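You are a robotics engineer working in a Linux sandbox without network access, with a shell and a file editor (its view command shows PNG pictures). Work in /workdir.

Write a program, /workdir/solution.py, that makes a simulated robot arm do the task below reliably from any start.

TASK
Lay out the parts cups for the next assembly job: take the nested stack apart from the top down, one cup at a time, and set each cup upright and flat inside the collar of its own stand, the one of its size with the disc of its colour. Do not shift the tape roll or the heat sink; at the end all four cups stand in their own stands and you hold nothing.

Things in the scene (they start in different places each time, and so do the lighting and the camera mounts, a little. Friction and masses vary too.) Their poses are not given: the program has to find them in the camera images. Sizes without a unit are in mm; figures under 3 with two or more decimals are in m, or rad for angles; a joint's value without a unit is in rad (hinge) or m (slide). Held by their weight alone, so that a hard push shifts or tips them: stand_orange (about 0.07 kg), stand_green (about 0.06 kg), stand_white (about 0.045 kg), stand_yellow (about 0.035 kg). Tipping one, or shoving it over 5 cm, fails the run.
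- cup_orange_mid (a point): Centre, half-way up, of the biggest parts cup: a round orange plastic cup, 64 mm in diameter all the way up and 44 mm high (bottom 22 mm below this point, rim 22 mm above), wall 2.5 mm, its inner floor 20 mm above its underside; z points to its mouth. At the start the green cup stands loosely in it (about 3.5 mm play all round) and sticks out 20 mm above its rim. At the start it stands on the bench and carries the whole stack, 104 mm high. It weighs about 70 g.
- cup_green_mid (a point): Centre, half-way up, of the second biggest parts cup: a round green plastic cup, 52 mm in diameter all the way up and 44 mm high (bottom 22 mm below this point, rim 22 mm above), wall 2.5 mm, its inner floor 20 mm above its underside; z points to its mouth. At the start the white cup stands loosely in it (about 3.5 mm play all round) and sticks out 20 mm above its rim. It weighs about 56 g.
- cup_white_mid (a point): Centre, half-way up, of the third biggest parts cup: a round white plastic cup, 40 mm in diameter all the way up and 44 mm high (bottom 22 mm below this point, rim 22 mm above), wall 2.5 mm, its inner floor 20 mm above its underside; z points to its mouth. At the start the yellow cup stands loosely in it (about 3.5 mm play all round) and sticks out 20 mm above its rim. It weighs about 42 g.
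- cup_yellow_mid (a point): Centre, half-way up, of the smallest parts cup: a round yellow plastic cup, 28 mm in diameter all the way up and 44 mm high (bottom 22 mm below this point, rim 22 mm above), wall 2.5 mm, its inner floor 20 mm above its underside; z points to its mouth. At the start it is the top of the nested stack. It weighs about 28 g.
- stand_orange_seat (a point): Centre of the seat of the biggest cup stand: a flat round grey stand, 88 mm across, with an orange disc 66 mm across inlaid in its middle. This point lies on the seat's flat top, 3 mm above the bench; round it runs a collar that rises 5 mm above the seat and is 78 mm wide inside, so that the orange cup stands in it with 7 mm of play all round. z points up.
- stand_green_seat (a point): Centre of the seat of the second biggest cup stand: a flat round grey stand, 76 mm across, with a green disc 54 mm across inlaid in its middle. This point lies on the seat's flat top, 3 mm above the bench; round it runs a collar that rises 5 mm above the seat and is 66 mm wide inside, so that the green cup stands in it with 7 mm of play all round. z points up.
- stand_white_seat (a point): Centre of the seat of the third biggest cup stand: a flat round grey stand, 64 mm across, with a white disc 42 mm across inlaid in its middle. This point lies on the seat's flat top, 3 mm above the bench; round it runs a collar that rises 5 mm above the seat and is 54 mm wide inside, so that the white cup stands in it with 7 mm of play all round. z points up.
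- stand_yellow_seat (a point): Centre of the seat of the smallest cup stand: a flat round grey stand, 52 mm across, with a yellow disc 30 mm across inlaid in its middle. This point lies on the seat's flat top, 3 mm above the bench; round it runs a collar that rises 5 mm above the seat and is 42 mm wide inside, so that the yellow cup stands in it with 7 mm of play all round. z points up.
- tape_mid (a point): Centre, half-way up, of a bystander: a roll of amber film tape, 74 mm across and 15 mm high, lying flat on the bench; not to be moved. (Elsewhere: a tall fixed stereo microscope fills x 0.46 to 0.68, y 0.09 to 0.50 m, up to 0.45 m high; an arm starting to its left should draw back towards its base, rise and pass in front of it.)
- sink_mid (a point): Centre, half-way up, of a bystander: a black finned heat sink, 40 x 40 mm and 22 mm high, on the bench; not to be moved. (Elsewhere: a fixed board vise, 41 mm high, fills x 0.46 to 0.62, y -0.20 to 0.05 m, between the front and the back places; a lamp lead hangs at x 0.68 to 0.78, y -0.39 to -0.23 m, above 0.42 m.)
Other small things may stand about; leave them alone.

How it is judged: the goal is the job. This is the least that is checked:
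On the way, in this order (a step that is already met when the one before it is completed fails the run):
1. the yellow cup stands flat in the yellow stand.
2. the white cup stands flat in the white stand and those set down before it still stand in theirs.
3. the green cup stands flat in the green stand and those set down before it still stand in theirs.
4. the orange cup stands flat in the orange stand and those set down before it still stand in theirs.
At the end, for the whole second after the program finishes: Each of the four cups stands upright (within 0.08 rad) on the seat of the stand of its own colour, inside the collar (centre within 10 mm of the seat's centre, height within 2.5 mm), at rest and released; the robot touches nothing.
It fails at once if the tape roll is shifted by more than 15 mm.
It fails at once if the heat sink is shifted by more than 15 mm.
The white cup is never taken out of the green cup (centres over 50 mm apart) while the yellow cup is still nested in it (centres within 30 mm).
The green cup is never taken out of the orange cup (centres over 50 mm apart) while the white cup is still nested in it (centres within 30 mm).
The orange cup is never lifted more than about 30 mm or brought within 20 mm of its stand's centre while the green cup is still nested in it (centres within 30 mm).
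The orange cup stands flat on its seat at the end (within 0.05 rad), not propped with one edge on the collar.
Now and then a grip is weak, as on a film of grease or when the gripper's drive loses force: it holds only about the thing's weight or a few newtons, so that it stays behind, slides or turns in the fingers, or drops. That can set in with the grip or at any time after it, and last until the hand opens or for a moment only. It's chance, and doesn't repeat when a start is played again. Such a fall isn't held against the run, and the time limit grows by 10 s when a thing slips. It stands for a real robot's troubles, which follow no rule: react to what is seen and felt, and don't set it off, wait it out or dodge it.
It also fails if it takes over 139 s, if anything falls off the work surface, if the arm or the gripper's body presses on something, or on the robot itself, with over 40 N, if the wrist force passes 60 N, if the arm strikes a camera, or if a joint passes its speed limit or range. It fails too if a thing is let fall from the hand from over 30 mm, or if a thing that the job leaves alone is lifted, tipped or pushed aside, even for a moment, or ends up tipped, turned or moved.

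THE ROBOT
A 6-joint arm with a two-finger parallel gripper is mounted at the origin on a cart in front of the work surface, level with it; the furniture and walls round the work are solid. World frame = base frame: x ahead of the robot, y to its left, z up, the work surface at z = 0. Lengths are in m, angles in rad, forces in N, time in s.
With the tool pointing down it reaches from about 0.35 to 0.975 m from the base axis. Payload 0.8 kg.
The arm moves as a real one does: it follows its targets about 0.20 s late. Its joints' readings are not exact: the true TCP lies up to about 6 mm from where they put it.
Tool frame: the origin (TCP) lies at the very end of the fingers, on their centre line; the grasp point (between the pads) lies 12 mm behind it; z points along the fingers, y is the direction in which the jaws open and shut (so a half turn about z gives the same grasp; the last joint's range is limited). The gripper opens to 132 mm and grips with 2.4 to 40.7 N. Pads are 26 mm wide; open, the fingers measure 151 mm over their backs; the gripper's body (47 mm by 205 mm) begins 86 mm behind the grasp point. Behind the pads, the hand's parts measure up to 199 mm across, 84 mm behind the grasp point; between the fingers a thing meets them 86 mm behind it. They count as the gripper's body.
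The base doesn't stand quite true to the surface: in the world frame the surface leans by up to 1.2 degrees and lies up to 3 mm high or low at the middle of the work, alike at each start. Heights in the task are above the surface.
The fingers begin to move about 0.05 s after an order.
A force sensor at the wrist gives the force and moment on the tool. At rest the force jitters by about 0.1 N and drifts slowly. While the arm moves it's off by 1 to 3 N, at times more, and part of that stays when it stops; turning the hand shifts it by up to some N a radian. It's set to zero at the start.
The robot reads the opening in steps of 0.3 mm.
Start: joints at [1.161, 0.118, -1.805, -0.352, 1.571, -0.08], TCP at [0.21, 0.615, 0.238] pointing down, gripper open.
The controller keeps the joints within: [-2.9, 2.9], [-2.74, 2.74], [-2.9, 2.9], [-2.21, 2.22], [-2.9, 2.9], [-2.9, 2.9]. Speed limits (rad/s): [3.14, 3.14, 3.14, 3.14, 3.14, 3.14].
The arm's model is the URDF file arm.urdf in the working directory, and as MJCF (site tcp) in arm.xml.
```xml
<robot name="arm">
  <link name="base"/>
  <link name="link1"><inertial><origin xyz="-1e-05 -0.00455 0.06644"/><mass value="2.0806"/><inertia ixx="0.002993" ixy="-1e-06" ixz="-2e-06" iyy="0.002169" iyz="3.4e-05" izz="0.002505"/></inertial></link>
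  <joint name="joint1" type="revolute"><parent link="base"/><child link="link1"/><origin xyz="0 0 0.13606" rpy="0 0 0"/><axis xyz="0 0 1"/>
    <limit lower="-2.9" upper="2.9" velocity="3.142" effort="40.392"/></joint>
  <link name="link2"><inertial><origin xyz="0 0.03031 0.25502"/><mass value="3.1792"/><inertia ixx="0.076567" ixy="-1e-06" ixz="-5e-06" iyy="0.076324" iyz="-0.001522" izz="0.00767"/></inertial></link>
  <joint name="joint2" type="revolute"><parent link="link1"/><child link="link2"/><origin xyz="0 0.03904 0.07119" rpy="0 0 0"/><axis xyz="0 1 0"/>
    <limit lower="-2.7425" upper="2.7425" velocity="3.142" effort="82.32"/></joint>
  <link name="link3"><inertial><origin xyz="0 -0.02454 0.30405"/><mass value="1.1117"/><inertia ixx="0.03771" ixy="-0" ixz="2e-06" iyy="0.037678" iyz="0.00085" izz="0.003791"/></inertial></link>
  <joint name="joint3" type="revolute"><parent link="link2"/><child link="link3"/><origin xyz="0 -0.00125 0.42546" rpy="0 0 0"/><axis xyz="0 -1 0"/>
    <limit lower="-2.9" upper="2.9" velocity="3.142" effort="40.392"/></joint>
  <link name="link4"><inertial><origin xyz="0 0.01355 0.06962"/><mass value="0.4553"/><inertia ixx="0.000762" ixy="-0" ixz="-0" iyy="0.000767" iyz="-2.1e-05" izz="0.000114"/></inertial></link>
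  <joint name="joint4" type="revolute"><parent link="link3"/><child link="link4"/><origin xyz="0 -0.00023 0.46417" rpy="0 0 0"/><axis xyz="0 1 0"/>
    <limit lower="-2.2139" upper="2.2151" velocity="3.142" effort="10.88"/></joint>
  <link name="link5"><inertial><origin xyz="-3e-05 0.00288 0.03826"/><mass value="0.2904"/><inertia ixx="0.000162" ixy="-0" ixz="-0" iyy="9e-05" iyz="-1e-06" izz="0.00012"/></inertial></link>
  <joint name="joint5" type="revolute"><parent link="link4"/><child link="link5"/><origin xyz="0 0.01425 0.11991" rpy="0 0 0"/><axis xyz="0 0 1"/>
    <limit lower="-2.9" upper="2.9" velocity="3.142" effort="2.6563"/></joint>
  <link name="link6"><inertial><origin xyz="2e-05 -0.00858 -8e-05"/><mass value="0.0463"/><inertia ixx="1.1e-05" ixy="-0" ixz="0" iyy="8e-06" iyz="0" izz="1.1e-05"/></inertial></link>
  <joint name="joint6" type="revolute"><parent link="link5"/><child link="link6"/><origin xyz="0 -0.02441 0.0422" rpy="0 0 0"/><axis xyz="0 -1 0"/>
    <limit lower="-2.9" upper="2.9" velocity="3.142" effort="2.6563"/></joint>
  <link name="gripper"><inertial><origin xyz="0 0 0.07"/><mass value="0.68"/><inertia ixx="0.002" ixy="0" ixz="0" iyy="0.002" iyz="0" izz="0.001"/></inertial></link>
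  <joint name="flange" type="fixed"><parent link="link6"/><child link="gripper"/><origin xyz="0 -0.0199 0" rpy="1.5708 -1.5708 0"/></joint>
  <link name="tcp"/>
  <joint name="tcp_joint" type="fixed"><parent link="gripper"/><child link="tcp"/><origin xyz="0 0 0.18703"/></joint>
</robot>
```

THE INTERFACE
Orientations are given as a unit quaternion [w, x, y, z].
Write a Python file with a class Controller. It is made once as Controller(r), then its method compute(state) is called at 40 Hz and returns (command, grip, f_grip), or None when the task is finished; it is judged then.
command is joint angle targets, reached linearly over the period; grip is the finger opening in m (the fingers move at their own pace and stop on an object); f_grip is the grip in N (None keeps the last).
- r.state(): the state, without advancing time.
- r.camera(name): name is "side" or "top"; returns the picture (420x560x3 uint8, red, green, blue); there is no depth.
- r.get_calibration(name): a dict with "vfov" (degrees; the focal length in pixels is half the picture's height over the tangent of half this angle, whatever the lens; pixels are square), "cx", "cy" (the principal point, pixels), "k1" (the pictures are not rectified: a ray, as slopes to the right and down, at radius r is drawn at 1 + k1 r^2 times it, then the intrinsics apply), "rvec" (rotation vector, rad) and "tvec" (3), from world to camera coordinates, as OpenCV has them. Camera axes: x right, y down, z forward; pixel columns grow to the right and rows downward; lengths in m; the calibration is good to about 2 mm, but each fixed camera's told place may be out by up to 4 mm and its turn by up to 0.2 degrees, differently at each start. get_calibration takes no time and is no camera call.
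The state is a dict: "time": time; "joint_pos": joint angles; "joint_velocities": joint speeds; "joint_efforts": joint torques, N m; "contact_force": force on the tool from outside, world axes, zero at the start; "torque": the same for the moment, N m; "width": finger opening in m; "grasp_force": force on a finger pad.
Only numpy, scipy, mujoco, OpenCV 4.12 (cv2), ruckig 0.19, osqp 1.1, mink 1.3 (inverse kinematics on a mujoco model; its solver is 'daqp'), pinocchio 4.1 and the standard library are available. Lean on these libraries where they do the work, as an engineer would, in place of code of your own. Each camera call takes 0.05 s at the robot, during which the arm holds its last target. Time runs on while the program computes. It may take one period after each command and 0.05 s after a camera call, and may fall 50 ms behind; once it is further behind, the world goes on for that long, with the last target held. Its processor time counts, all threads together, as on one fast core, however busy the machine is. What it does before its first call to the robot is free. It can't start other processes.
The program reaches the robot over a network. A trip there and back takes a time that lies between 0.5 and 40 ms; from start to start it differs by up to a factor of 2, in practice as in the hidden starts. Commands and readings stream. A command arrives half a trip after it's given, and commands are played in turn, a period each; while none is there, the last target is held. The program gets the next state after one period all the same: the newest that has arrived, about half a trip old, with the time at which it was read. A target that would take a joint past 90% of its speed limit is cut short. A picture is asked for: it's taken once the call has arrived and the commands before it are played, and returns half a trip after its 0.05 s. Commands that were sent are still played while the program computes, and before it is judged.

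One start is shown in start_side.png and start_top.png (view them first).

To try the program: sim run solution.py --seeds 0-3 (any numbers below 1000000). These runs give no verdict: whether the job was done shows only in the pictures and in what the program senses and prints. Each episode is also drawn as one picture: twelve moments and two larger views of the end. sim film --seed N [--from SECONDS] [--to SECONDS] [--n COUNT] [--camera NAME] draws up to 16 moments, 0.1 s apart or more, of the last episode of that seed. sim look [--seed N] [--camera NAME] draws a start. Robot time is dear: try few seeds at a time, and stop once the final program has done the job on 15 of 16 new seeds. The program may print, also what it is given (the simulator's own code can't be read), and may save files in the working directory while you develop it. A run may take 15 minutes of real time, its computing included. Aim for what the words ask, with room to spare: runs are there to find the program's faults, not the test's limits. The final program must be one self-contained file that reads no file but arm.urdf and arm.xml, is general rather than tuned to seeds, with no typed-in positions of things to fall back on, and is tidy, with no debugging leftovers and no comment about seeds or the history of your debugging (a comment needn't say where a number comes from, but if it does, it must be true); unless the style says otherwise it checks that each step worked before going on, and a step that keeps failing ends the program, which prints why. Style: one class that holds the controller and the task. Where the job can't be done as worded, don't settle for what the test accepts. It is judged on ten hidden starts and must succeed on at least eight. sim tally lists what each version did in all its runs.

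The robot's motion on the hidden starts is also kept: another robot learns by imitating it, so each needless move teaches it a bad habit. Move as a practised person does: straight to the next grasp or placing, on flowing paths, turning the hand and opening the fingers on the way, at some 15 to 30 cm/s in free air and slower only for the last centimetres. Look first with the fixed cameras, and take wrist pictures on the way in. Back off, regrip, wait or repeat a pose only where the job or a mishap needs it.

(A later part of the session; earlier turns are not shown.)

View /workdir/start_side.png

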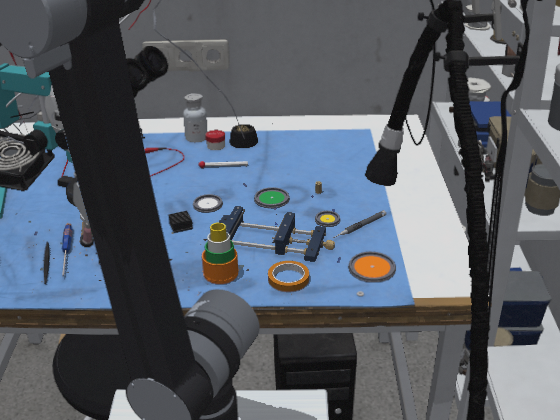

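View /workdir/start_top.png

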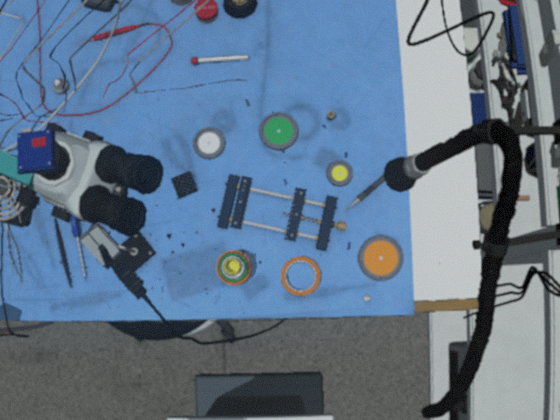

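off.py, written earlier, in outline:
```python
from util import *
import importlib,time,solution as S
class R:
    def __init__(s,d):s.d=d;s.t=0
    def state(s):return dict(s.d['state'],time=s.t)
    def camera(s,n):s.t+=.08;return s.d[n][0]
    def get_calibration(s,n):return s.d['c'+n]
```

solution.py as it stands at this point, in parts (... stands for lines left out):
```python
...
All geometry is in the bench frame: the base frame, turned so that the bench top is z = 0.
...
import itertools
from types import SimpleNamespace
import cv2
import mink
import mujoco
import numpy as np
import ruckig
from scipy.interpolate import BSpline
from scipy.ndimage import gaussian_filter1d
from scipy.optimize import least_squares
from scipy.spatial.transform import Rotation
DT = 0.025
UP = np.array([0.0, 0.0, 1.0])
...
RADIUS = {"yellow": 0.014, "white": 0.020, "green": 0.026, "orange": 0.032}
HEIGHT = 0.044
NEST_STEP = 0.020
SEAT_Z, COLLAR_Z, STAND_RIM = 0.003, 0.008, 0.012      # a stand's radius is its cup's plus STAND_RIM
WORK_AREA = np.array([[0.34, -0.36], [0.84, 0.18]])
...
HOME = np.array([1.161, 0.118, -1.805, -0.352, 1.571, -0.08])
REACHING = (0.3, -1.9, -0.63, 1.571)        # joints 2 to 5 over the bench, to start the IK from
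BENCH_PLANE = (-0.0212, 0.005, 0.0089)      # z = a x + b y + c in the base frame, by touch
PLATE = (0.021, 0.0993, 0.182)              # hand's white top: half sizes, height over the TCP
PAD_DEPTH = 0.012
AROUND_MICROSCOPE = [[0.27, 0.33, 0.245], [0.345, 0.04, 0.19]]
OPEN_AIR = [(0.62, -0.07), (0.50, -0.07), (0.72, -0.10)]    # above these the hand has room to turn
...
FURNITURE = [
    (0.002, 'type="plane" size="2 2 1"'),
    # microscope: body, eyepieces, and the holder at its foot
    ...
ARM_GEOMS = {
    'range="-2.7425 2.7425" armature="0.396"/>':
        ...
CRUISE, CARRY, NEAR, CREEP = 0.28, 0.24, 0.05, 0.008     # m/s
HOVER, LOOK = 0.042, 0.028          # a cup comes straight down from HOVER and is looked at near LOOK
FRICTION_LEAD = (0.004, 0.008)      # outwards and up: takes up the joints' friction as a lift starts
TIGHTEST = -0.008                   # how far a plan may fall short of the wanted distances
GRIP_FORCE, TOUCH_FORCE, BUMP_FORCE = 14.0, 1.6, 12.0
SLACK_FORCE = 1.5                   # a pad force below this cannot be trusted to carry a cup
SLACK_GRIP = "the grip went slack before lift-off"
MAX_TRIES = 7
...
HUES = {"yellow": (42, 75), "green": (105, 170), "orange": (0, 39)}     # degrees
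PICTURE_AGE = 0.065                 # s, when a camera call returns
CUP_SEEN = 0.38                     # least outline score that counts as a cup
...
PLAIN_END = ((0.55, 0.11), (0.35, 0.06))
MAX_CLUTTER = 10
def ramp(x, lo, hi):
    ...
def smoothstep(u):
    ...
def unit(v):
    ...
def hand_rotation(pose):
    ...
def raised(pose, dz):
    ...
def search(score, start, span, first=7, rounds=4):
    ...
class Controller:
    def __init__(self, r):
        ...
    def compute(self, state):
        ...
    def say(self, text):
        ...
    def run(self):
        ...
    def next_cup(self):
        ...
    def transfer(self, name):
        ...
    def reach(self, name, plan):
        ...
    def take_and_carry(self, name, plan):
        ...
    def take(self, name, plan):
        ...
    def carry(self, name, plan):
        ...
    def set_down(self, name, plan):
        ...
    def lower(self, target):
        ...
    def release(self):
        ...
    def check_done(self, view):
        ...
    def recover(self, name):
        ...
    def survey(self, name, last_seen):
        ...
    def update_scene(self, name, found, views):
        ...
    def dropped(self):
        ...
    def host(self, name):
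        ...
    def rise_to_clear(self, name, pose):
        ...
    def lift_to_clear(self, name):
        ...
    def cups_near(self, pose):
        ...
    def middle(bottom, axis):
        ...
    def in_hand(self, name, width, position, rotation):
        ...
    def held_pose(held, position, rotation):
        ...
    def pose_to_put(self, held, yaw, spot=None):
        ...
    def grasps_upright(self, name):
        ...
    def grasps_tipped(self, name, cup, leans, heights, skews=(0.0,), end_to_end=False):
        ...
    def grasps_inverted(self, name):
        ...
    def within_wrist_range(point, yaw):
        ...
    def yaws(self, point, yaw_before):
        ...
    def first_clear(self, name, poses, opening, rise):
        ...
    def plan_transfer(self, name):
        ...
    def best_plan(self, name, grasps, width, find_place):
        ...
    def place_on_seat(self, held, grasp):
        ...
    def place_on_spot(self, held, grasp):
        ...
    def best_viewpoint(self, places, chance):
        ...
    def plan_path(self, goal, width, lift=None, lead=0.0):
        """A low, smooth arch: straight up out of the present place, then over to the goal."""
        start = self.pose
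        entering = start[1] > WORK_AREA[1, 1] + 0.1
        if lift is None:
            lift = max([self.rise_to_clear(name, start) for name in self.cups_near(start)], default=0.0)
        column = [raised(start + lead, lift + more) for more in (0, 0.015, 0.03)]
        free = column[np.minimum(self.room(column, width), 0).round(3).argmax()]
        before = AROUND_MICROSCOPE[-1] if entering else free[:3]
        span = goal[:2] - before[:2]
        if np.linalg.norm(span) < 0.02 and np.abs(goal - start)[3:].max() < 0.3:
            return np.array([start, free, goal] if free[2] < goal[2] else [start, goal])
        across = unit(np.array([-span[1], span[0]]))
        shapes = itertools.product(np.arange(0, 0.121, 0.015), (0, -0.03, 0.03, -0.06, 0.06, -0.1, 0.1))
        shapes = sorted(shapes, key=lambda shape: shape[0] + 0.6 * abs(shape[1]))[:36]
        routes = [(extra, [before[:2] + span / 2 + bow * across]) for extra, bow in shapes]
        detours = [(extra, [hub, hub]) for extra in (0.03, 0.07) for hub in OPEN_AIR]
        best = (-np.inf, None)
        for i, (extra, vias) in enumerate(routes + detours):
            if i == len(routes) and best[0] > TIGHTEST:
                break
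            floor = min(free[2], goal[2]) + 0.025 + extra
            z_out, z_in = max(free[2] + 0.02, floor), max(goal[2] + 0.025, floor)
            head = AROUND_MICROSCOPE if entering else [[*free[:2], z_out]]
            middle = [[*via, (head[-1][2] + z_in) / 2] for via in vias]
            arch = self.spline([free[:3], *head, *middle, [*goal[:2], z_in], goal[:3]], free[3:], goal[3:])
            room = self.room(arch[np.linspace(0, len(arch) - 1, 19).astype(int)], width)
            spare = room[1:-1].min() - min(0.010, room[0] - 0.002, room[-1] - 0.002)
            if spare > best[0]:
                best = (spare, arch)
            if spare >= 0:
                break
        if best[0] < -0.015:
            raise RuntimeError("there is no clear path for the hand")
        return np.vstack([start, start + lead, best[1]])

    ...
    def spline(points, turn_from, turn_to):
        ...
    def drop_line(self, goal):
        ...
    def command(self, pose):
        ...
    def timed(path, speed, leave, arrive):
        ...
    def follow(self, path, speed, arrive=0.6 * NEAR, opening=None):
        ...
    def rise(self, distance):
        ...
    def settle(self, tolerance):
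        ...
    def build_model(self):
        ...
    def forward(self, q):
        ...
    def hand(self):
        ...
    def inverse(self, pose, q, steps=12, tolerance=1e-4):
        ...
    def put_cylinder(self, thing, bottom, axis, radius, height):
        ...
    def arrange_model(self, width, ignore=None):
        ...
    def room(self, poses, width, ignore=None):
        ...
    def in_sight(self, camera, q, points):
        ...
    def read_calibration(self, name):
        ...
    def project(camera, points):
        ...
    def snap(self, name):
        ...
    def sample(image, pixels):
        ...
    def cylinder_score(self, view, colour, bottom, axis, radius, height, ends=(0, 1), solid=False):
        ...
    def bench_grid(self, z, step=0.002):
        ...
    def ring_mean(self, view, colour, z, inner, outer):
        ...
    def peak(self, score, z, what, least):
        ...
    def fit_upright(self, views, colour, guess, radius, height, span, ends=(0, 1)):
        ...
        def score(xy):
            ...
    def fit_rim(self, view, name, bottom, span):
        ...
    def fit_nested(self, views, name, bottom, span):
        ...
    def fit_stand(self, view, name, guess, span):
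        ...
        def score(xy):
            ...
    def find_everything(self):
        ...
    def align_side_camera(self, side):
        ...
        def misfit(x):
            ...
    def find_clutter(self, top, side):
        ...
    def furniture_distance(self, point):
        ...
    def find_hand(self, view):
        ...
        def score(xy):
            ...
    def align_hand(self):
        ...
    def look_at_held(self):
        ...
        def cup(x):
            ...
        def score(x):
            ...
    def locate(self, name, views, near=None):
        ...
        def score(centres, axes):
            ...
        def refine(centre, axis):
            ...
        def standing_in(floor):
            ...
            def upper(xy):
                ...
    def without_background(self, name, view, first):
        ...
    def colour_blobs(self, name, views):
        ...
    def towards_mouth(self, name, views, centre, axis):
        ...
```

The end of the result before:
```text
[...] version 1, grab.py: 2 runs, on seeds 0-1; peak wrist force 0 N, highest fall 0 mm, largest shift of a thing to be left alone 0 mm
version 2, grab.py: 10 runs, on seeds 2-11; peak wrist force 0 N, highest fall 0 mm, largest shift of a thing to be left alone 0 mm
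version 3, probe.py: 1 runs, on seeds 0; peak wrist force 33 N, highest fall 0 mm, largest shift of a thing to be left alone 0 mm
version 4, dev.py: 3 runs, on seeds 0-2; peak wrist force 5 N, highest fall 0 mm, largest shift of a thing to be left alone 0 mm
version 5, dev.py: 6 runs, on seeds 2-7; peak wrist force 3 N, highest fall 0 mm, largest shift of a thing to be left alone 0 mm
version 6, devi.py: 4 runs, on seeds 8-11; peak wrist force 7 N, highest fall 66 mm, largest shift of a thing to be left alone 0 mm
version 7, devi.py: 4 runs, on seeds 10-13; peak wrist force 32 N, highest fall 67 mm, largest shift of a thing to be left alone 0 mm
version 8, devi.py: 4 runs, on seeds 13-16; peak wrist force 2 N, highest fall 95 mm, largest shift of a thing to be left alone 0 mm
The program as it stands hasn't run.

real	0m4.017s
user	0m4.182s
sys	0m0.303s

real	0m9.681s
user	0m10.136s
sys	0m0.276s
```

```bash
cd /workdir && cat fake.py
```

```text
# kinematic dry run of the planner on the saved starts
from off import *
import sys
for k,d in enumerate(D):
    r=R(d);c=S.Controller(r);st=dict(d['state']);c.say=lambda t:None
    c.align_hand=lambda:(setattr(c,'alignments',2),np.zeros(3))[1];c.look_at_held=lambda:(None,False);c.check_done=lambda *a:None;c.snap0=c.snap
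    pg=c.plan_transfer;info=[]
    def plan(n):
        p=pg(n);info.append((p.grasp[3:].round(2).tolist(),round(float(p.place[3]),2),round(float(p.room),3),p.gap));return p
    c.plan_transfer=plan
    T=[];P=[];Q=[];rm=[];i=0
    while 1:
        t=time.process_time();o=c.compute(st);T.append(time.process_time()-t);i+=1
        if o is None:break
        nm=next((n for n in S.RADIUS if n not in c.done),'orange')
        st=dict(st,time=i*.025,joint_pos=st['joint_pos']+.2*(o[0]-st['joint_pos']),width=max(o[1],2*S.RADIUS[nm]) if o[1]<.02 or c.held else o[1],contact_force=np.zeros(3))
        if c.held and c.held_pose(c.held,*c.forward(st['joint_pos']-c.zero))[0][2]<.003 and np.linalg.norm(c.pose[:2]-c.seats[nm][:2])<.02:st['contact_force']=np.array([0,0,5.])
        P.append(c.pose);Q.append(o[0])
    T=np.array(T);P=np.array(P)
    print(k,c.cups['orange'][0][:2].round(2),'t=%.1f'%(i*.025),c.done,'cpu',T[T>.025].round(2),'med %.4f'%np.median(T),'qd',(np.abs(np.diff(Q,axis=0)).max(0)*40).round(1),info)
    im=np.full((500,900,3),255,np.uint8)
    cv2.polylines(im,[np.c_[(.3-P[:,1])*700,(.85-P[:,0])*700].astype(np.int32)],False,(0,0,200),1,cv2.LINE_AA)
    cv2.polylines(im,[np.c_[450+(P[:,0]-P[:,1]*.5-.3)*800,480-P[:,2]*1600].astype(np.int32)],False,(200,0,0),1,cv2.LINE_AA)
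    P_all=globals().setdefault('ims',[]);P_all.append(cv2.resize(im,None,fx=.7,fy=.7,interpolation=cv2.INTER_AREA))
cv2.imwrite('c.png',np.vstack([np.hstack(ims[i:i+3]) for i in range(0,12,3)]))
```

```bash
cd /workdir && sed -i 's/contact_force=np.zeros(3))$/contact_force=np.zeros(3),grasp_force=14.)/' fake.py && python fake.py | cut -c1-200; python stress.py 0 | tail -5
cat > slack.py <<'E'

Logged = Controller
class Controller(Logged):
    """Development only: reports a slack pad force on the first grip of the white cup."""
    def compute(s,st):
        if s.held and s.held.name=='white' and getattr(s,'k',0)<2:
            s.k=1; st=dict(st,grasp_force=.5)
        elif getattr(s,'k',0)==1: s.k=2
        return Logged.compute(s,st)
E
cat solution.py tail.py slack.py > devs.py; sim run devs.py --seeds 17
```

```text
0 [0.44 0.04] t=26.4 ['yellow', 'white', 'green', 'orange'] cpu [0.22] med 0.0002 qd [0.8 0.7 0.6 0.5 0.  1.3] [([-0.33, 0.0], -0.09, 0.004, 0.022), ([-0.09, 0.0], 0.42, 0.004, 0.022), ([0.12, 0.0], 0
1 [ 0.62 -0.19] t=31.0 ['yellow', 'white', 'green', 'orange'] cpu [0.21 0.19 0.17] med 0.0002 qd [0.8 0.7 0.6 0.6 0.  1. ] [([0.23, 0.0], 0.23, 0.004, 0.022), ([0.43, 0.0], 0.3, 0.004, 0.022), ([0.43,
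2 [0.69 0.06] t=27.2 ['yellow', 'white', 'green', 'orange'] cpu [0.21 0.06] med 0.0002 qd [0.8 1.  0.7 0.6 0.  1. ] [([-0.09, 0.0], 0.44, 0.002, 0.022), ([0.31, 0.0], 0.31, 0.004, 0.022), ([0.31, 0.0]
3 [ 0.7  -0.08] t=28.0 ['yellow', 'white', 'green', 'orange'] cpu [0.21 0.03 0.03] med 0.0002 qd [0.8 0.9 0.7 0.5 0.2 0.9] [([-0.09, 0.12], -0.09, 0.004, 0.022), ([-0.09, 0.0], 0.44, -0.001, 0.022), (
4 [ 0.45 -0.26] t=26.3 ['yellow', 'white', 'green', 'orange'] cpu [0.21 0.12] med 0.0002 qd [0.8 0.8 0.7 0.4 0.  0.8] [([-0.18, 0.0], -0.18, 0.004, 0.022), ([-0.18, 0.0], -0.18, 0.003, 0.022), ([-0.18
5 [0.68 0.06] t=27.9 ['yellow', 'white', 'green', 'orange'] cpu [0.2] med 0.0002 qd [0.8 0.6 0.5 0.5 0.  1. ] [([-0.33, 0.0], -0.1, 0.002, 0.022), ([0.23, 0.0], 0.23, 0.002, 0.022), ([0.43, 0.0], 0.11
6 [ 0.44 -0.27] t=27.1 ['yellow', 'white', 'green', 'orange'] cpu [0.2  0.03] med 0.0002 qd [0.8 1.  0.7 0.6 0.  1. ] [([-0.09, 0.0], -0.09, 0.004, 0.022), ([-0.09, 0.0], -0.09, 0.001, 0.022), ([-0.09
7 [0.44 0.03] t=28.3 ['yellow', 'white', 'green', 'orange'] cpu [0.26 0.14 0.15 0.05] med 0.0002 qd [0.8 0.9 0.6 0.5 0.3 0.9] [([-0.07, 0.12], -0.74, 0.0, 0.022), ([-0.07, 0.12], -0.07, 0.005, 0.022),
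8 [ 0.44 -0.26] t=27.7 ['yellow', 'white', 'green', 'orange'] cpu [0.21 0.13 0.03] med 0.0002 qd [0.8 0.9 0.7 0.5 0.  0.9] [([-0.1, 0.0], -0.1, -0.0, 0.022), ([-0.1, 0.0], -0.1, -0.0, 0.022), ([-0.1, 
9 [0.45 0.02] t=28.8 ['yellow', 'white', 'green', 'orange'] cpu [0.23 0.07] med 0.0002 qd [0.8 0.6 0.5 0.5 0.  1.3] [([-0.33, 0.0], -0.33, 0.003, 0.022), ([0.25, 0.0], 0.25, 0.003, 0.022), ([0.45, 0.0
10 [ 0.69 -0.07] t=27.8 ['yellow', 'white', 'green', 'orange'] cpu [0.23] med 0.0002 qd [0.8 0.9 0.7 0.5 0.  0.9] [([-0.11, 0.0], 0.42, 0.0, 0.022), ([0.29, 0.0], 0.29, 0.001, 0.022), ([0.29, 0.0], 0.
11 [0.67 0.06] t=27.4 ['yellow', 'white', 'green', 'orange'] cpu [0.23 0.08] med 0.0002 qd [0.8 1.  0.7 0.7 0.  1. ] [([-0.09, 0.0], -0.09, 0.003, 0.022), ([-0.09, 0.0], 0.43, 0.003, 0.022), ([0.31, 0
13 orange lie step 1 [ 0.69 -0.24  0.  ] [-1.   0.2  0. ] seat [ 0.62 -0.19  0.  ] there is no clear path for the hand
43 orange lie step 1 [0.52 0.09 0.  ] [-1.  0.  0.] seat [0.44 0.03 0.  ] there is no room for the hand round the orange cup
60 white lie step 1 [ 0.55 -0.29  0.  ] [-0.8 -0.6  0. ] seat [ 0.44 -0.26  0.  ] there is no room for the hand round the white cup
63 orange inv step 1 [ 0.77 -0.01  0.  ] [-0. -0. -1.] seat [ 0.7  -0.08  0.  ] there is no clear path for the hand
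[((np.str_('inv'), 'fail'), 1), ((np.str_('inv'), 2), 10), ((np.str_('lie'), 'fail'), 4), ((np.str_('lie'), 1), 18), ((np.str_('lie'), 2), 25), ((np.str_('up'), 1), 12)] [0.0172 0.4195 1.3885]
seed 17: ran (31.92 s, 0.18 s of it while the program computed)
  peaks (forces smoothed over 0.04 s; joint_speed as a share of its limit): {'wrist_N': 2.55, 'joint_speed': 0.34}
  printed:
       hand [-2.2  4.6  0. ] 0.18
       hand [0.1 0.1 0. ] 0.19
       at collar [-0.1  0.1]   touch 0.5 [1.1 0.4 0.4]
      9.9 s  the yellow cup is set down
     13.0 s  white cup: the grip went slack before lift-off, gripping again
       at collar [0.  1.1]   touch 0.6 [ 0.5 -1.5  0.6]
     16.6 s  the white cup is set down
       at collar [ 0.  -0.1]   touch -1.3 [ 0.8 -0.4 -1.3]
     22.9 s  the green cup is set down
       at collar [0.1 0.1]   touch 0.4 [0.5 0.  0.4]
       rim white [ 0.2 -0.7] 0.92
       rim green [ 1.6 -1.2] 0.94
       rim orange [-2.   0.2] 0.78
     30.4 s  the orange cup is set down
     30.4 s  all four cups are in their stands
    log 2610
seed 17 drawn, picture: /workdir/pics/film_35_17.png
1 run
```

```bash
cd /workdir && (cat solution.py tail.py; echo "WINDOW=(0.8,2.0);WRONG=1"; cat inject.py) > devi.py; sim run devi.py --seeds 14
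```

```text
seed 14: ran (36.12 s, 1.52 s of it while the program computed)
  peaks (forces smoothed over 0.04 s; joint_speed as a share of its limit): {'wrist_N': 2.31, 'joint_speed': 0.38}
  printed:
       hand [-1.  11.3  0. ] 0.19
       hand [ 0.2 -1.7  0. ] 0.18
       INJECT yellow 6.94 [0.687 0.04  0.106]
      7.6 s  yellow cup: it slipped out of the fingers
       LIE
       LIE
      9.9 s  found the yellow cup at [ 0.786 -0.047  0.013], 90 degrees from upright
       at collar [-0.  -0.4]   touch -2.2 [ 0.9 -1.2 -2.2]
     19.6 s  yellow cup: stood it up again, checking which way up it is
     22.7 s  found the yellow cup at [ 0.617 -0.185  0.048], 177 degrees from upright
       at collar [-0.  -0.2]   touch 1.7 [ 0.3 -1.3  1.6]
     31.1 s  yellow cup: laid it where there is room to stand it up
     34.3 s  found the yellow cup at [ 0.689 -0.166  0.013], 88 degrees from upright
    Giving up at 34.1 s: there is no clear path for the hand
    log 2648
seed 14 drawn, picture: /workdir/pics/film_36_14.png
1 run
```

```bash
cd /workdir && cat stress.py; cat > rep.py <<'E'
from off import *
import pickle
L,V,zero,cal=pickle.load(open('runs/r2648.pkl','rb'))
c=S.Controller(R(D[0]))
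v=V[-1]
for k in('cups','seats','clutter','cameras','done'): setattr(c,k,v[k])
c.pose=L[-1][1]; c.q=L[-1][0]['joint_pos']-zero; c.zero=zero;c.state=L[-1][0]; c.grip=L[-1][2]; c.fallen={'yellow'}
print(c.pose,c.cups,c.seats,c.clutter)
p=c.plan_transfer('yellow');print(p)
ab=S.raised(p.grasp,c.rise_to_clear('yellow',p.grasp))
print(ab,c.room([p.grasp,ab,S.raised(ab,.02),S.raised(ab,.04),S.raised(ab,.07)],p.width+p.gap))
room=c.room
def r2(ps,w,ignore=None):
    o=room(ps,w,ignore); print((o*1000).round().astype(int)); return o
c.room=r2
c.plan_path(ab,p.width+p.gap)
E
python rep.py 2>&1 | tail -60
```

View /workdir/pics/film_36_14.png

```text
from ana import *
from collections import Counter
rng=np.random.default_rng(int(sys.argv[1]));res=Counter();Ts=[]
for k in range(70):
    d=D[k%12];c=S.Controller(R(d));c.find_everything();c.alignments=2;names=list(S.RADIUS);j=rng.choice([0,0,1,1,2,3]);n=names[j]
    for m in names[:j]:c.cups[m]=(c.seats[m],S.UP);c.done.append(m)
    r=S.RADIUS[n];kind=rng.choice(['lie','lie','lie','inv','up'])
    while 1:
        u=rng.uniform(.1,1.2);p=c.stack_start*(1-u)+c.seats[n]*u+rng.normal(0,.03,3);p[2]=0
        ok=c.furniture_distance(p)>r+.003 and all(np.linalg.norm((p-b)[:2])>r+q for b,q in [(s,S.RADIUS[m]+.012) for m,s in c.seats.items()]+[(c.stack_start,.034)]+[(b,q) for b,q,_ in c.clutter])
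        if ok:break
    h=rng.uniform(0,6.28);a={'lie':np.array([np.cos(h),np.sin(h),0]),'inv':-S.UP,'up':S.UP}[kind];c.cups[n]=(p+S.UP*(r if kind=='lie' else .022)-a*.022,a)
    steps=0
    try:
        while 1:
            steps+=1;c.pose=np.array([.46,-.08,.2,0,0]);c.q=c.inverse(c.pose,np.r_[0,S.REACHING,-1.5])[0];c.held=None
            t=time.process_time();pl=c.plan_transfer(n);Ts.append(time.process_time()-t)
            def run(path):
                P=c.timed(path,.25,.05,.03);mx=0
                for x in P:
                    q0=c.q;next(c.command(x));mx=max(mx,np.linalg.norm(c.forward(c.q)[0]-x[:3]))
                if mx>.004:raise RuntimeError('tracking %.3f'%mx)
            run(np.vstack([c.plan_path(S.raised(pl.grasp,c.rise_to_clear(n,pl.grasp)),pl.width+pl.gap),pl.grasp]))
            c.held=c.in_hand(n,pl.width,pl.grasp[:3],S.hand_rotation(pl.grasp))
            run(np.vstack([c.plan_path(S.raised(pl.place,S.HOVER),pl.width,c.lift_to_clear(n)),pl.place]))
            c.cups[n]=c.held_pose(c.held,pl.place[:3],S.hand_rotation(pl.place));c.held=None;c.grip=pl.width+.018
            pts=c.bench_grid(.025,.035).reshape(-1,3);vp,seen=c.best_viewpoint(pts,np.exp(-np.sum((pts-c.cups[n][0])[:,:2]**2,1)/.01)+.003);run(c.plan_path(vp,c.grip))
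            if pl.spot is None or steps>3:break
        res[kind,steps]+=1
    except RuntimeError as e:res[kind,'fail']+=1;print(k,n,kind,'step',steps,p.round(2),a.round(1),'seat',c.seats[n].round(2),e)
print(sorted(res.items(),key=str),np.percentile(Ts,[50,90,100]))
[ 0.7   0.01  0.2  -0.5   0.  ] {'orange': (array([0.6883, 0.0538, 0.    ]), array([0., 0., 1.])), 'green': (array([0.686, 0.053, 0.02 ]), array([0., 0., 1.])), 'white': (array([0.6844, 0.0519, 0.04  ]), array([0., 0., 1.])), 'yellow': (array([ 0.6886, -0.166 ,  0.0132]), array([ 0.7525, -0.6576,  0.0355]))} {'yellow': array([ 0.6168, -0.1831,  0.003 ]), 'white': array([0.4438, 0.0177, 0.003 ]), 'green': array([ 0.4441, -0.2641,  0.003 ]), 'orange': array([ 0.6905, -0.0783,  0.003 ])} [(array([ 0.3708, -0.2346,  0.    ]), 0.005385264873504638, 0.021541059494018553), (array([ 0.4191, -0.1297,  0.    ]), 0.03867728805541992, 0.023), (array([0.5988, 0.1174, 0.    ]), 0.024596847534179688, 0.023)]
namespace(room=np.float64(0.0019724909185401974), grasp=array([ 0.7042, -0.1796,  0.013 , -2.289 , -0.7676]), width=0.028, gap=0.022, place=array([ 0.6166, -0.184 ,  0.0236, -3.2895,  0.7676]), spot=None)
[ 0.7042 -0.1796  0.0538 -2.289  -0.7676] [ 0.002   0.015   0.0124 -0.0053 -0.0526]
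[15 15 15]
[ 15  15  15  15  15  15  15  15  15  15  15   5 -48 -16  -7   5  13  15  15]
[ 15  15  15  15  15  15  15  15  15  15  15   5 -56 -48 -17  -4   6  15  15]
[ 15  15  15  15  15  15  15  15  15  15  15   7 -45 -16  -5   6  14  15  15]
[ 15  15  15  15  15  15  15  15  15  15  15   6 -48 -16  -8   4  13  15  15]
[ 15  15  15  15  15  15  15  15  15  15  15   5 -57 -60 -48 -14  -1  14  15]
[ 15  15  15  15  15  15  15  15  15  15  15   7 -53 -48 -16  -4   6  15  15]
[ 15  15  15  15  15  15  15  15  15  15  15   6 -55 -48 -19  -5   6  15  15]
[ 15  15  15  15  15  15  15  15  15  15  15  15 -14 -15  -3   7  14  15  15]
[ 15  15  15  15  15  15  15  15  15  15  15   9 -49 -16 -10   3  12  15  15]
[ 15  15  15  15  15  15  15  15  15  15  15   5 -57 -72 -59 -43  -9  10  15]
[ 15  15  15  15  15  15  15  15  15  15  15   7 -56 -60 -46 -13  -1  14  15]
[ 15  15  15  15  15  15  15  15  15  15  15   6 -56 -60 -49 -15  -2  14  15]
[ 15  15  15  15  15  15  15  15  15  15  15  15 -19 -47 -14  -3   7  15  15]
[ 15  15  15  15  15  15  15  15  15  15  15   9 -53 -48 -40  -6   5  15  15]
[ 15  15  15  15  15  15  15  15  15  15  15  15   6 -10  -3   8  15  15  15]
[ 15  15  15  15  15  15  15  15  15  15  15  13 -46 -16 -11   2  12  15  15]
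[ 15  15  15  15  15  15  15  15  15  15  15   5 -57 -84 -69 -53 -16   5  15]
[ 15  15  15  15  15  15  15  15  15  15  15   7 -56 -72 -58 -42  -8  10  15]
[ 15  15  15  15  15  15  15  15  15  15  15   6 -56 -72 -60 -44  -9   9  15]
[ 15  15  15  15  15  15  15  15  15  15  15  15 -41 -58 -46 -12   0  14  15]
[ 15  15  15  15  15  15  15  15  15  15  15   9 -53 -60 -51 -15  -2  13  15]
[ 15  15  15  15  15  15  15  15  15  15  15  15   3 -19 -14  -1   7  15  15]
[ 15  15  15  15  15  15  15  15  15  15  15  13 -49 -48 -41  -7   5  15  15]
[ 15  15  15  15  15  15  15  15  15  15  15   5 -57 -86 -81 -62 -44   1  15]
[ 15  15  15  15  15  15  15  15  15  15  15   7 -55 -75 -69 -52 -16   6  15]
[ 15  15  15  15  15  15  15  15  15  15  15   6 -56 -84 -70 -53 -17   5  15]
[ 15  15  15  15  15  15  15  15  15  15  15  15 -41 -64 -58 -41  -8  10  15]
[ 15  15  15  15  15  15  15  15  15  15  15   9 -53 -72 -61 -45 -10   9  15]
[ 15  15  15  15  15  15  15  15  15  15  15  15   1 -46 -46 -11   0  14  15]
[ 15  15  15  15  15  15  15  15  15  15  15  13 -49 -60 -51 -16  -3  13  15]
[ 15  15  15  15  15  15  15  15  15  15  15   5 -57 -86 -93 -72 -51  -3  15]
[ 15  15  15  15  15  15  15  15  15  15  15   7 -55 -75 -81 -62 -43   1  15]
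[ 15  15  15  15  15  15  15  15  15  15  15   6 -56 -88 -81 -63 -44   1  15]
[ 15  15  15  15  15  15  15  15  15  15  15  15 -41 -64 -69 -51 -15   6  15]
[ 15  15  15  15  15  15  15  15  15  15  15   9 -53 -84 -70 -54 -17   5  15]
[ 15  15  15  15  15  15  15  15  15  15  15  15   1 -49 -58 -41  -7  10  15]
[ 15  15  15  15  15  15  15  15  15  15  15  15  15  15 -44 -45  -9   9  15]
[ 15  15  15  10   4   1   6  15  15  15  15  15  15  15  15 -18  -8  10  15]
[ 15  15  15  15  15  15  15  15  15  15  15  15  -1 -52 -62 -48 -11   8  15]
[ 15  15  15  15  15  15  15  15  15  15  15  15  15  15 -46 -76 -54  -5  15]
[ 15  15  15  10   5   2   4  13  15  15  15  15  15  15   9 -52 -54  -4  15]
[ 15  15  15  15  15  15  15  15  15  15  15  15  -1 -52 -93 -76 -55  -6  15]
Traceback (most recent call last):
  File "/workdir/rep.py", line 16, in <module>
    c.plan_path(ab,p.width+p.gap)
    ~~~~~~~~~~~^^^^^^^^^^^^^^^^^^
  File "/workdir/solution.py", line 645, in plan_path
    raise RuntimeError("there is no clear path for the hand")
RuntimeError: there is no clear path for the hand
```

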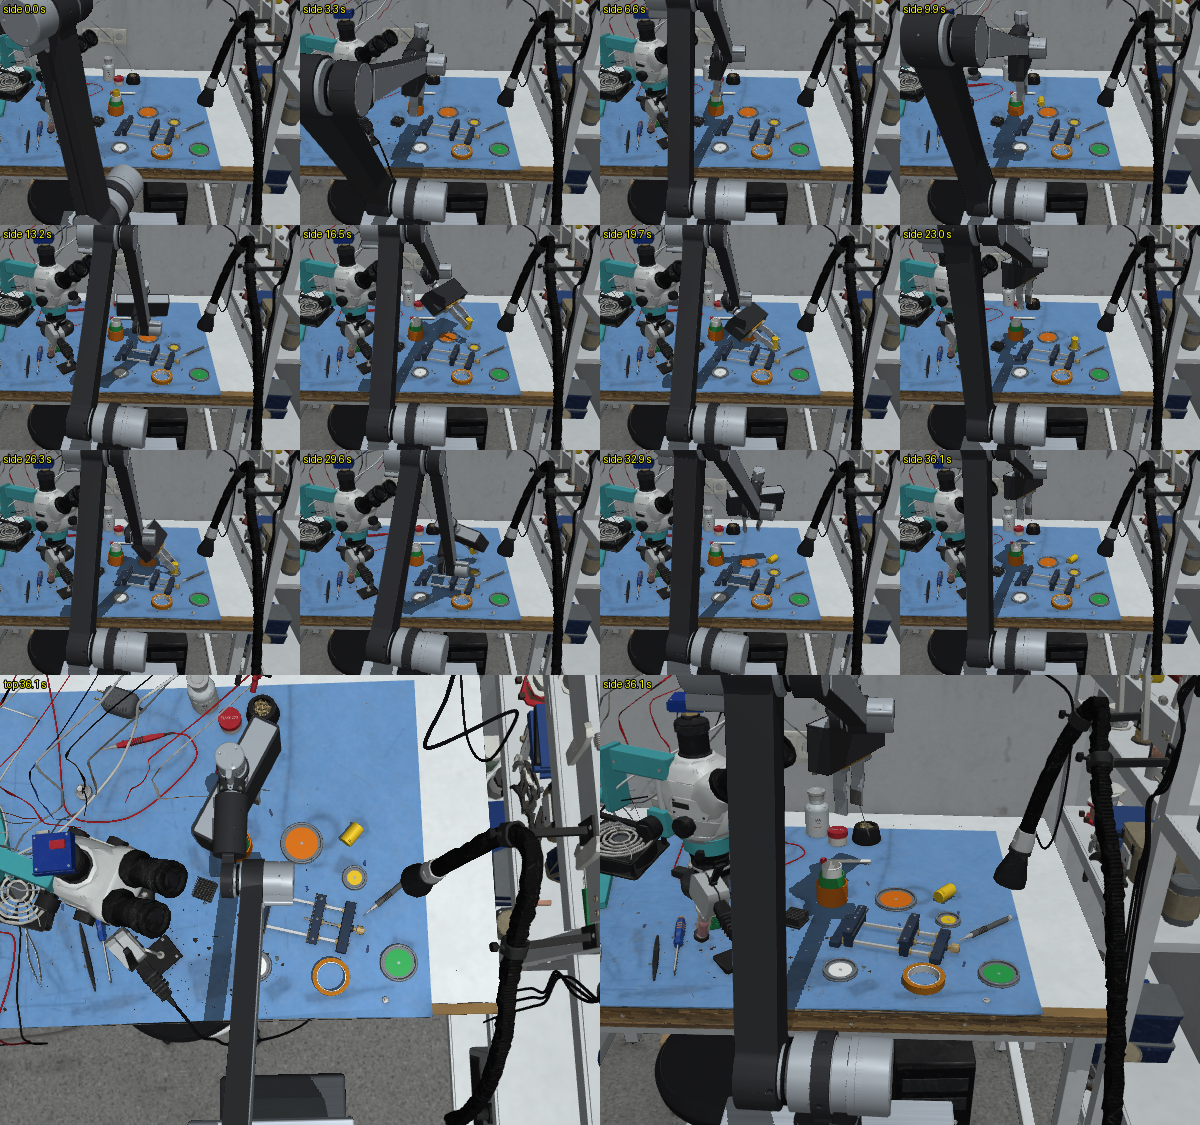

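```bash
cd /workdir && for i in 0 1 2; do python stress.py $i | tail -1; done; cp solution.py v9.py; python - <<'E'
s=open('solution.py').read()
def rep(a,b):
    global s
    assert s.count(a)==1,a
    s=s.replace(a,b)
rep("""        routes = [(extra, [before[:2] + span / 2 + bow * across]) for extra, bow in shapes]
        detours = [(extra, [hub, hub]) for extra in (0.03, 0.07) for hub in OPEN_AIR]
""","""        # A route is its extra height and its via points, each with its share of the change in height.
        routes = [(extra, [(before[:2] + span / 2 + bow * across, 0.5)]) for extra, bow in shapes]
        detours = [(extra, [(hub, share), (hub, 1 - share)])
                   for extra, share in ((0.03, 0.5), (0.0, 0.0), (0.07, 0.5), (0.03, 0.0)) for hub in OPEN_AIR]
""")
rep("""            middle = [[*via, (head[-1][2] + z_in) / 2] for via in vias]
""","""            middle = [[*via, head[-1][2] + share * (z_in - head[-1][2])] for via, share in vias]
""")
open('solution.py','w').write(s)
E
python rep.py 2>&1 | tail -8;  for i in 0 1 2; do python stress.py $i | tail -6; done
```

```text
[((np.str_('inv'), 'fail'), 1), ((np.str_('inv'), 2), 10), ((np.str_('lie'), 'fail'), 4), ((np.str_('lie'), 1), 18), ((np.str_('lie'), 2), 25), ((np.str_('up'), 1), 12)] [0.0173 0.4143 1.3864]
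[((np.str_('inv'), 'fail'), 4), ((np.str_('inv'), 2), 11), ((np.str_('lie'), 'fail'), 4), ((np.str_('lie'), 1), 21), ((np.str_('lie'), 2), 21), ((np.str_('up'), 'fail'), 1), ((np.str_('up'), 1), 8)] [0.0174 0.3278 0.9548]
[((np.str_('inv'), 'fail'), 1), ((np.str_('inv'), 2), 12), ((np.str_('lie'), 'fail'), 3), ((np.str_('lie'), 1), 22), ((np.str_('lie'), 2), 20), ((np.str_('lie'), 3), 1), ((np.str_('up'), 1), 11)] [0.0198 0.266  0.7776]
[ 15  15  15  15  15  15  15  15  15  15  15   6 -56 -88 -81 -63 -44   1  15]
[ 15  15  15  15  15  15  15  15  15  15  15  15 -41 -64 -69 -51 -15   6  15]
[ 15  15  15  15  15  15  15  15  15  15  15   9 -53 -84 -70 -54 -17   5  15]
[ 15  15  15  15  15  15  15  15  15  15  15  15   1 -49 -58 -41  -7  10  15]
[ 15  15  15  15  15  15  15  15  15  15  15  15  15  15 -44 -45  -9   9  15]
[ 15  15  15  10   4   1   6  15  15  15  15  15  15  15  15 -18  -8  10  15]
[ 15  15  15  15  15  15  15  15  15  15  15  15  -1 -52 -62 -48 -11   8  15]
[15 15 15 15 15 15 15 15 15 15 15 15 15 15 14 13 15 15 15]
2 yellow lie step 1 [ 0.52 -0.34  0.  ] [-1.   0.2  0. ] seat [ 0.46 -0.26  0.  ] there is no clear path for the hand
43 orange lie step 1 [0.52 0.09 0.  ] [-1.  0.  0.] seat [0.44 0.03 0.  ] there is no room for the hand round the orange cup
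60 white lie step 1 [ 0.55 -0.29  0.  ] [-0.8 -0.6  0. ] seat [ 0.44 -0.26  0.  ] there is no room for the hand round the white cup
[((np.str_('inv'), 2), 11), ((np.str_('lie'), 'fail'), 3), ((np.str_('lie'), 1), 18), ((np.str_('lie'), 2), 26), ((np.str_('up'), 1), 12)] [0.0166 0.3819 1.278 ]
28 yellow inv step 1 [ 0.66 -0.13  0.  ] [-0. -0. -1.] seat [ 0.61 -0.17  0.  ] there is no room for the hand round the yellow cup
30 yellow lie step 1 [ 0.55 -0.03  0.  ] [-0.1  1.   0. ] seat [ 0.7  -0.08  0.  ] there is no room for the hand round the yellow cup
52 yellow inv step 1 [ 0.68 -0.13  0.  ] [-0. -0. -1.] seat [ 0.61 -0.17  0.  ] there is no room for the hand round the yellow cup
61 yellow lie step 1 [0.72 0.15 0.  ] [-0.9 -0.4  0. ] seat [0.69 0.06 0.  ] there is no room for the hand round the yellow cup
69 yellow up step 1 [ 0.48 -0.29  0.  ] [0. 0. 1.] seat [ 0.61 -0.18  0.  ] there is no room for the hand round the yellow cup
[((np.str_('inv'), 'fail'), 2), ((np.str_('inv'), 2), 13), ((np.str_('lie'), 'fail'), 3), ((np.str_('lie'), 1), 21), ((np.str_('lie'), 2), 22), ((np.str_('up'), 'fail'), 1), ((np.str_('up'), 1), 8)] [0.0171 0.3187 0.9419]
1 green lie step 1 [ 0.81 -0.03  0.  ] [0.3 0.9 0. ] seat [ 0.7  -0.07  0.  ] tracking 0.006
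2 orange lie step 1 [0.55 0.08 0.  ] [1.  0.1 0. ] seat [0.69 0.06 0.  ] there is no room for the hand round the orange cup
16 yellow inv step 1 [ 0.63 -0.1   0.  ] [-0. -0. -1.] seat [ 0.61 -0.17  0.  ] there is no room for the hand round the yellow cup
48 yellow lie step 1 [ 0.62 -0.12  0.  ] [ 0.9 -0.5  0. ] seat [0.68 0.06 0.  ] there is no room for the hand round the yellow cup
[((np.str_('inv'), 'fail'), 1), ((np.str_('inv'), 2), 12), ((np.str_('lie'), 'fail'), 3), ((np.str_('lie'), 1), 22), ((np.str_('lie'), 2), 20), ((np.str_('lie'), 3), 1), ((np.str_('up'), 1), 11)] [0.0182 0.277  0.775 ]
```

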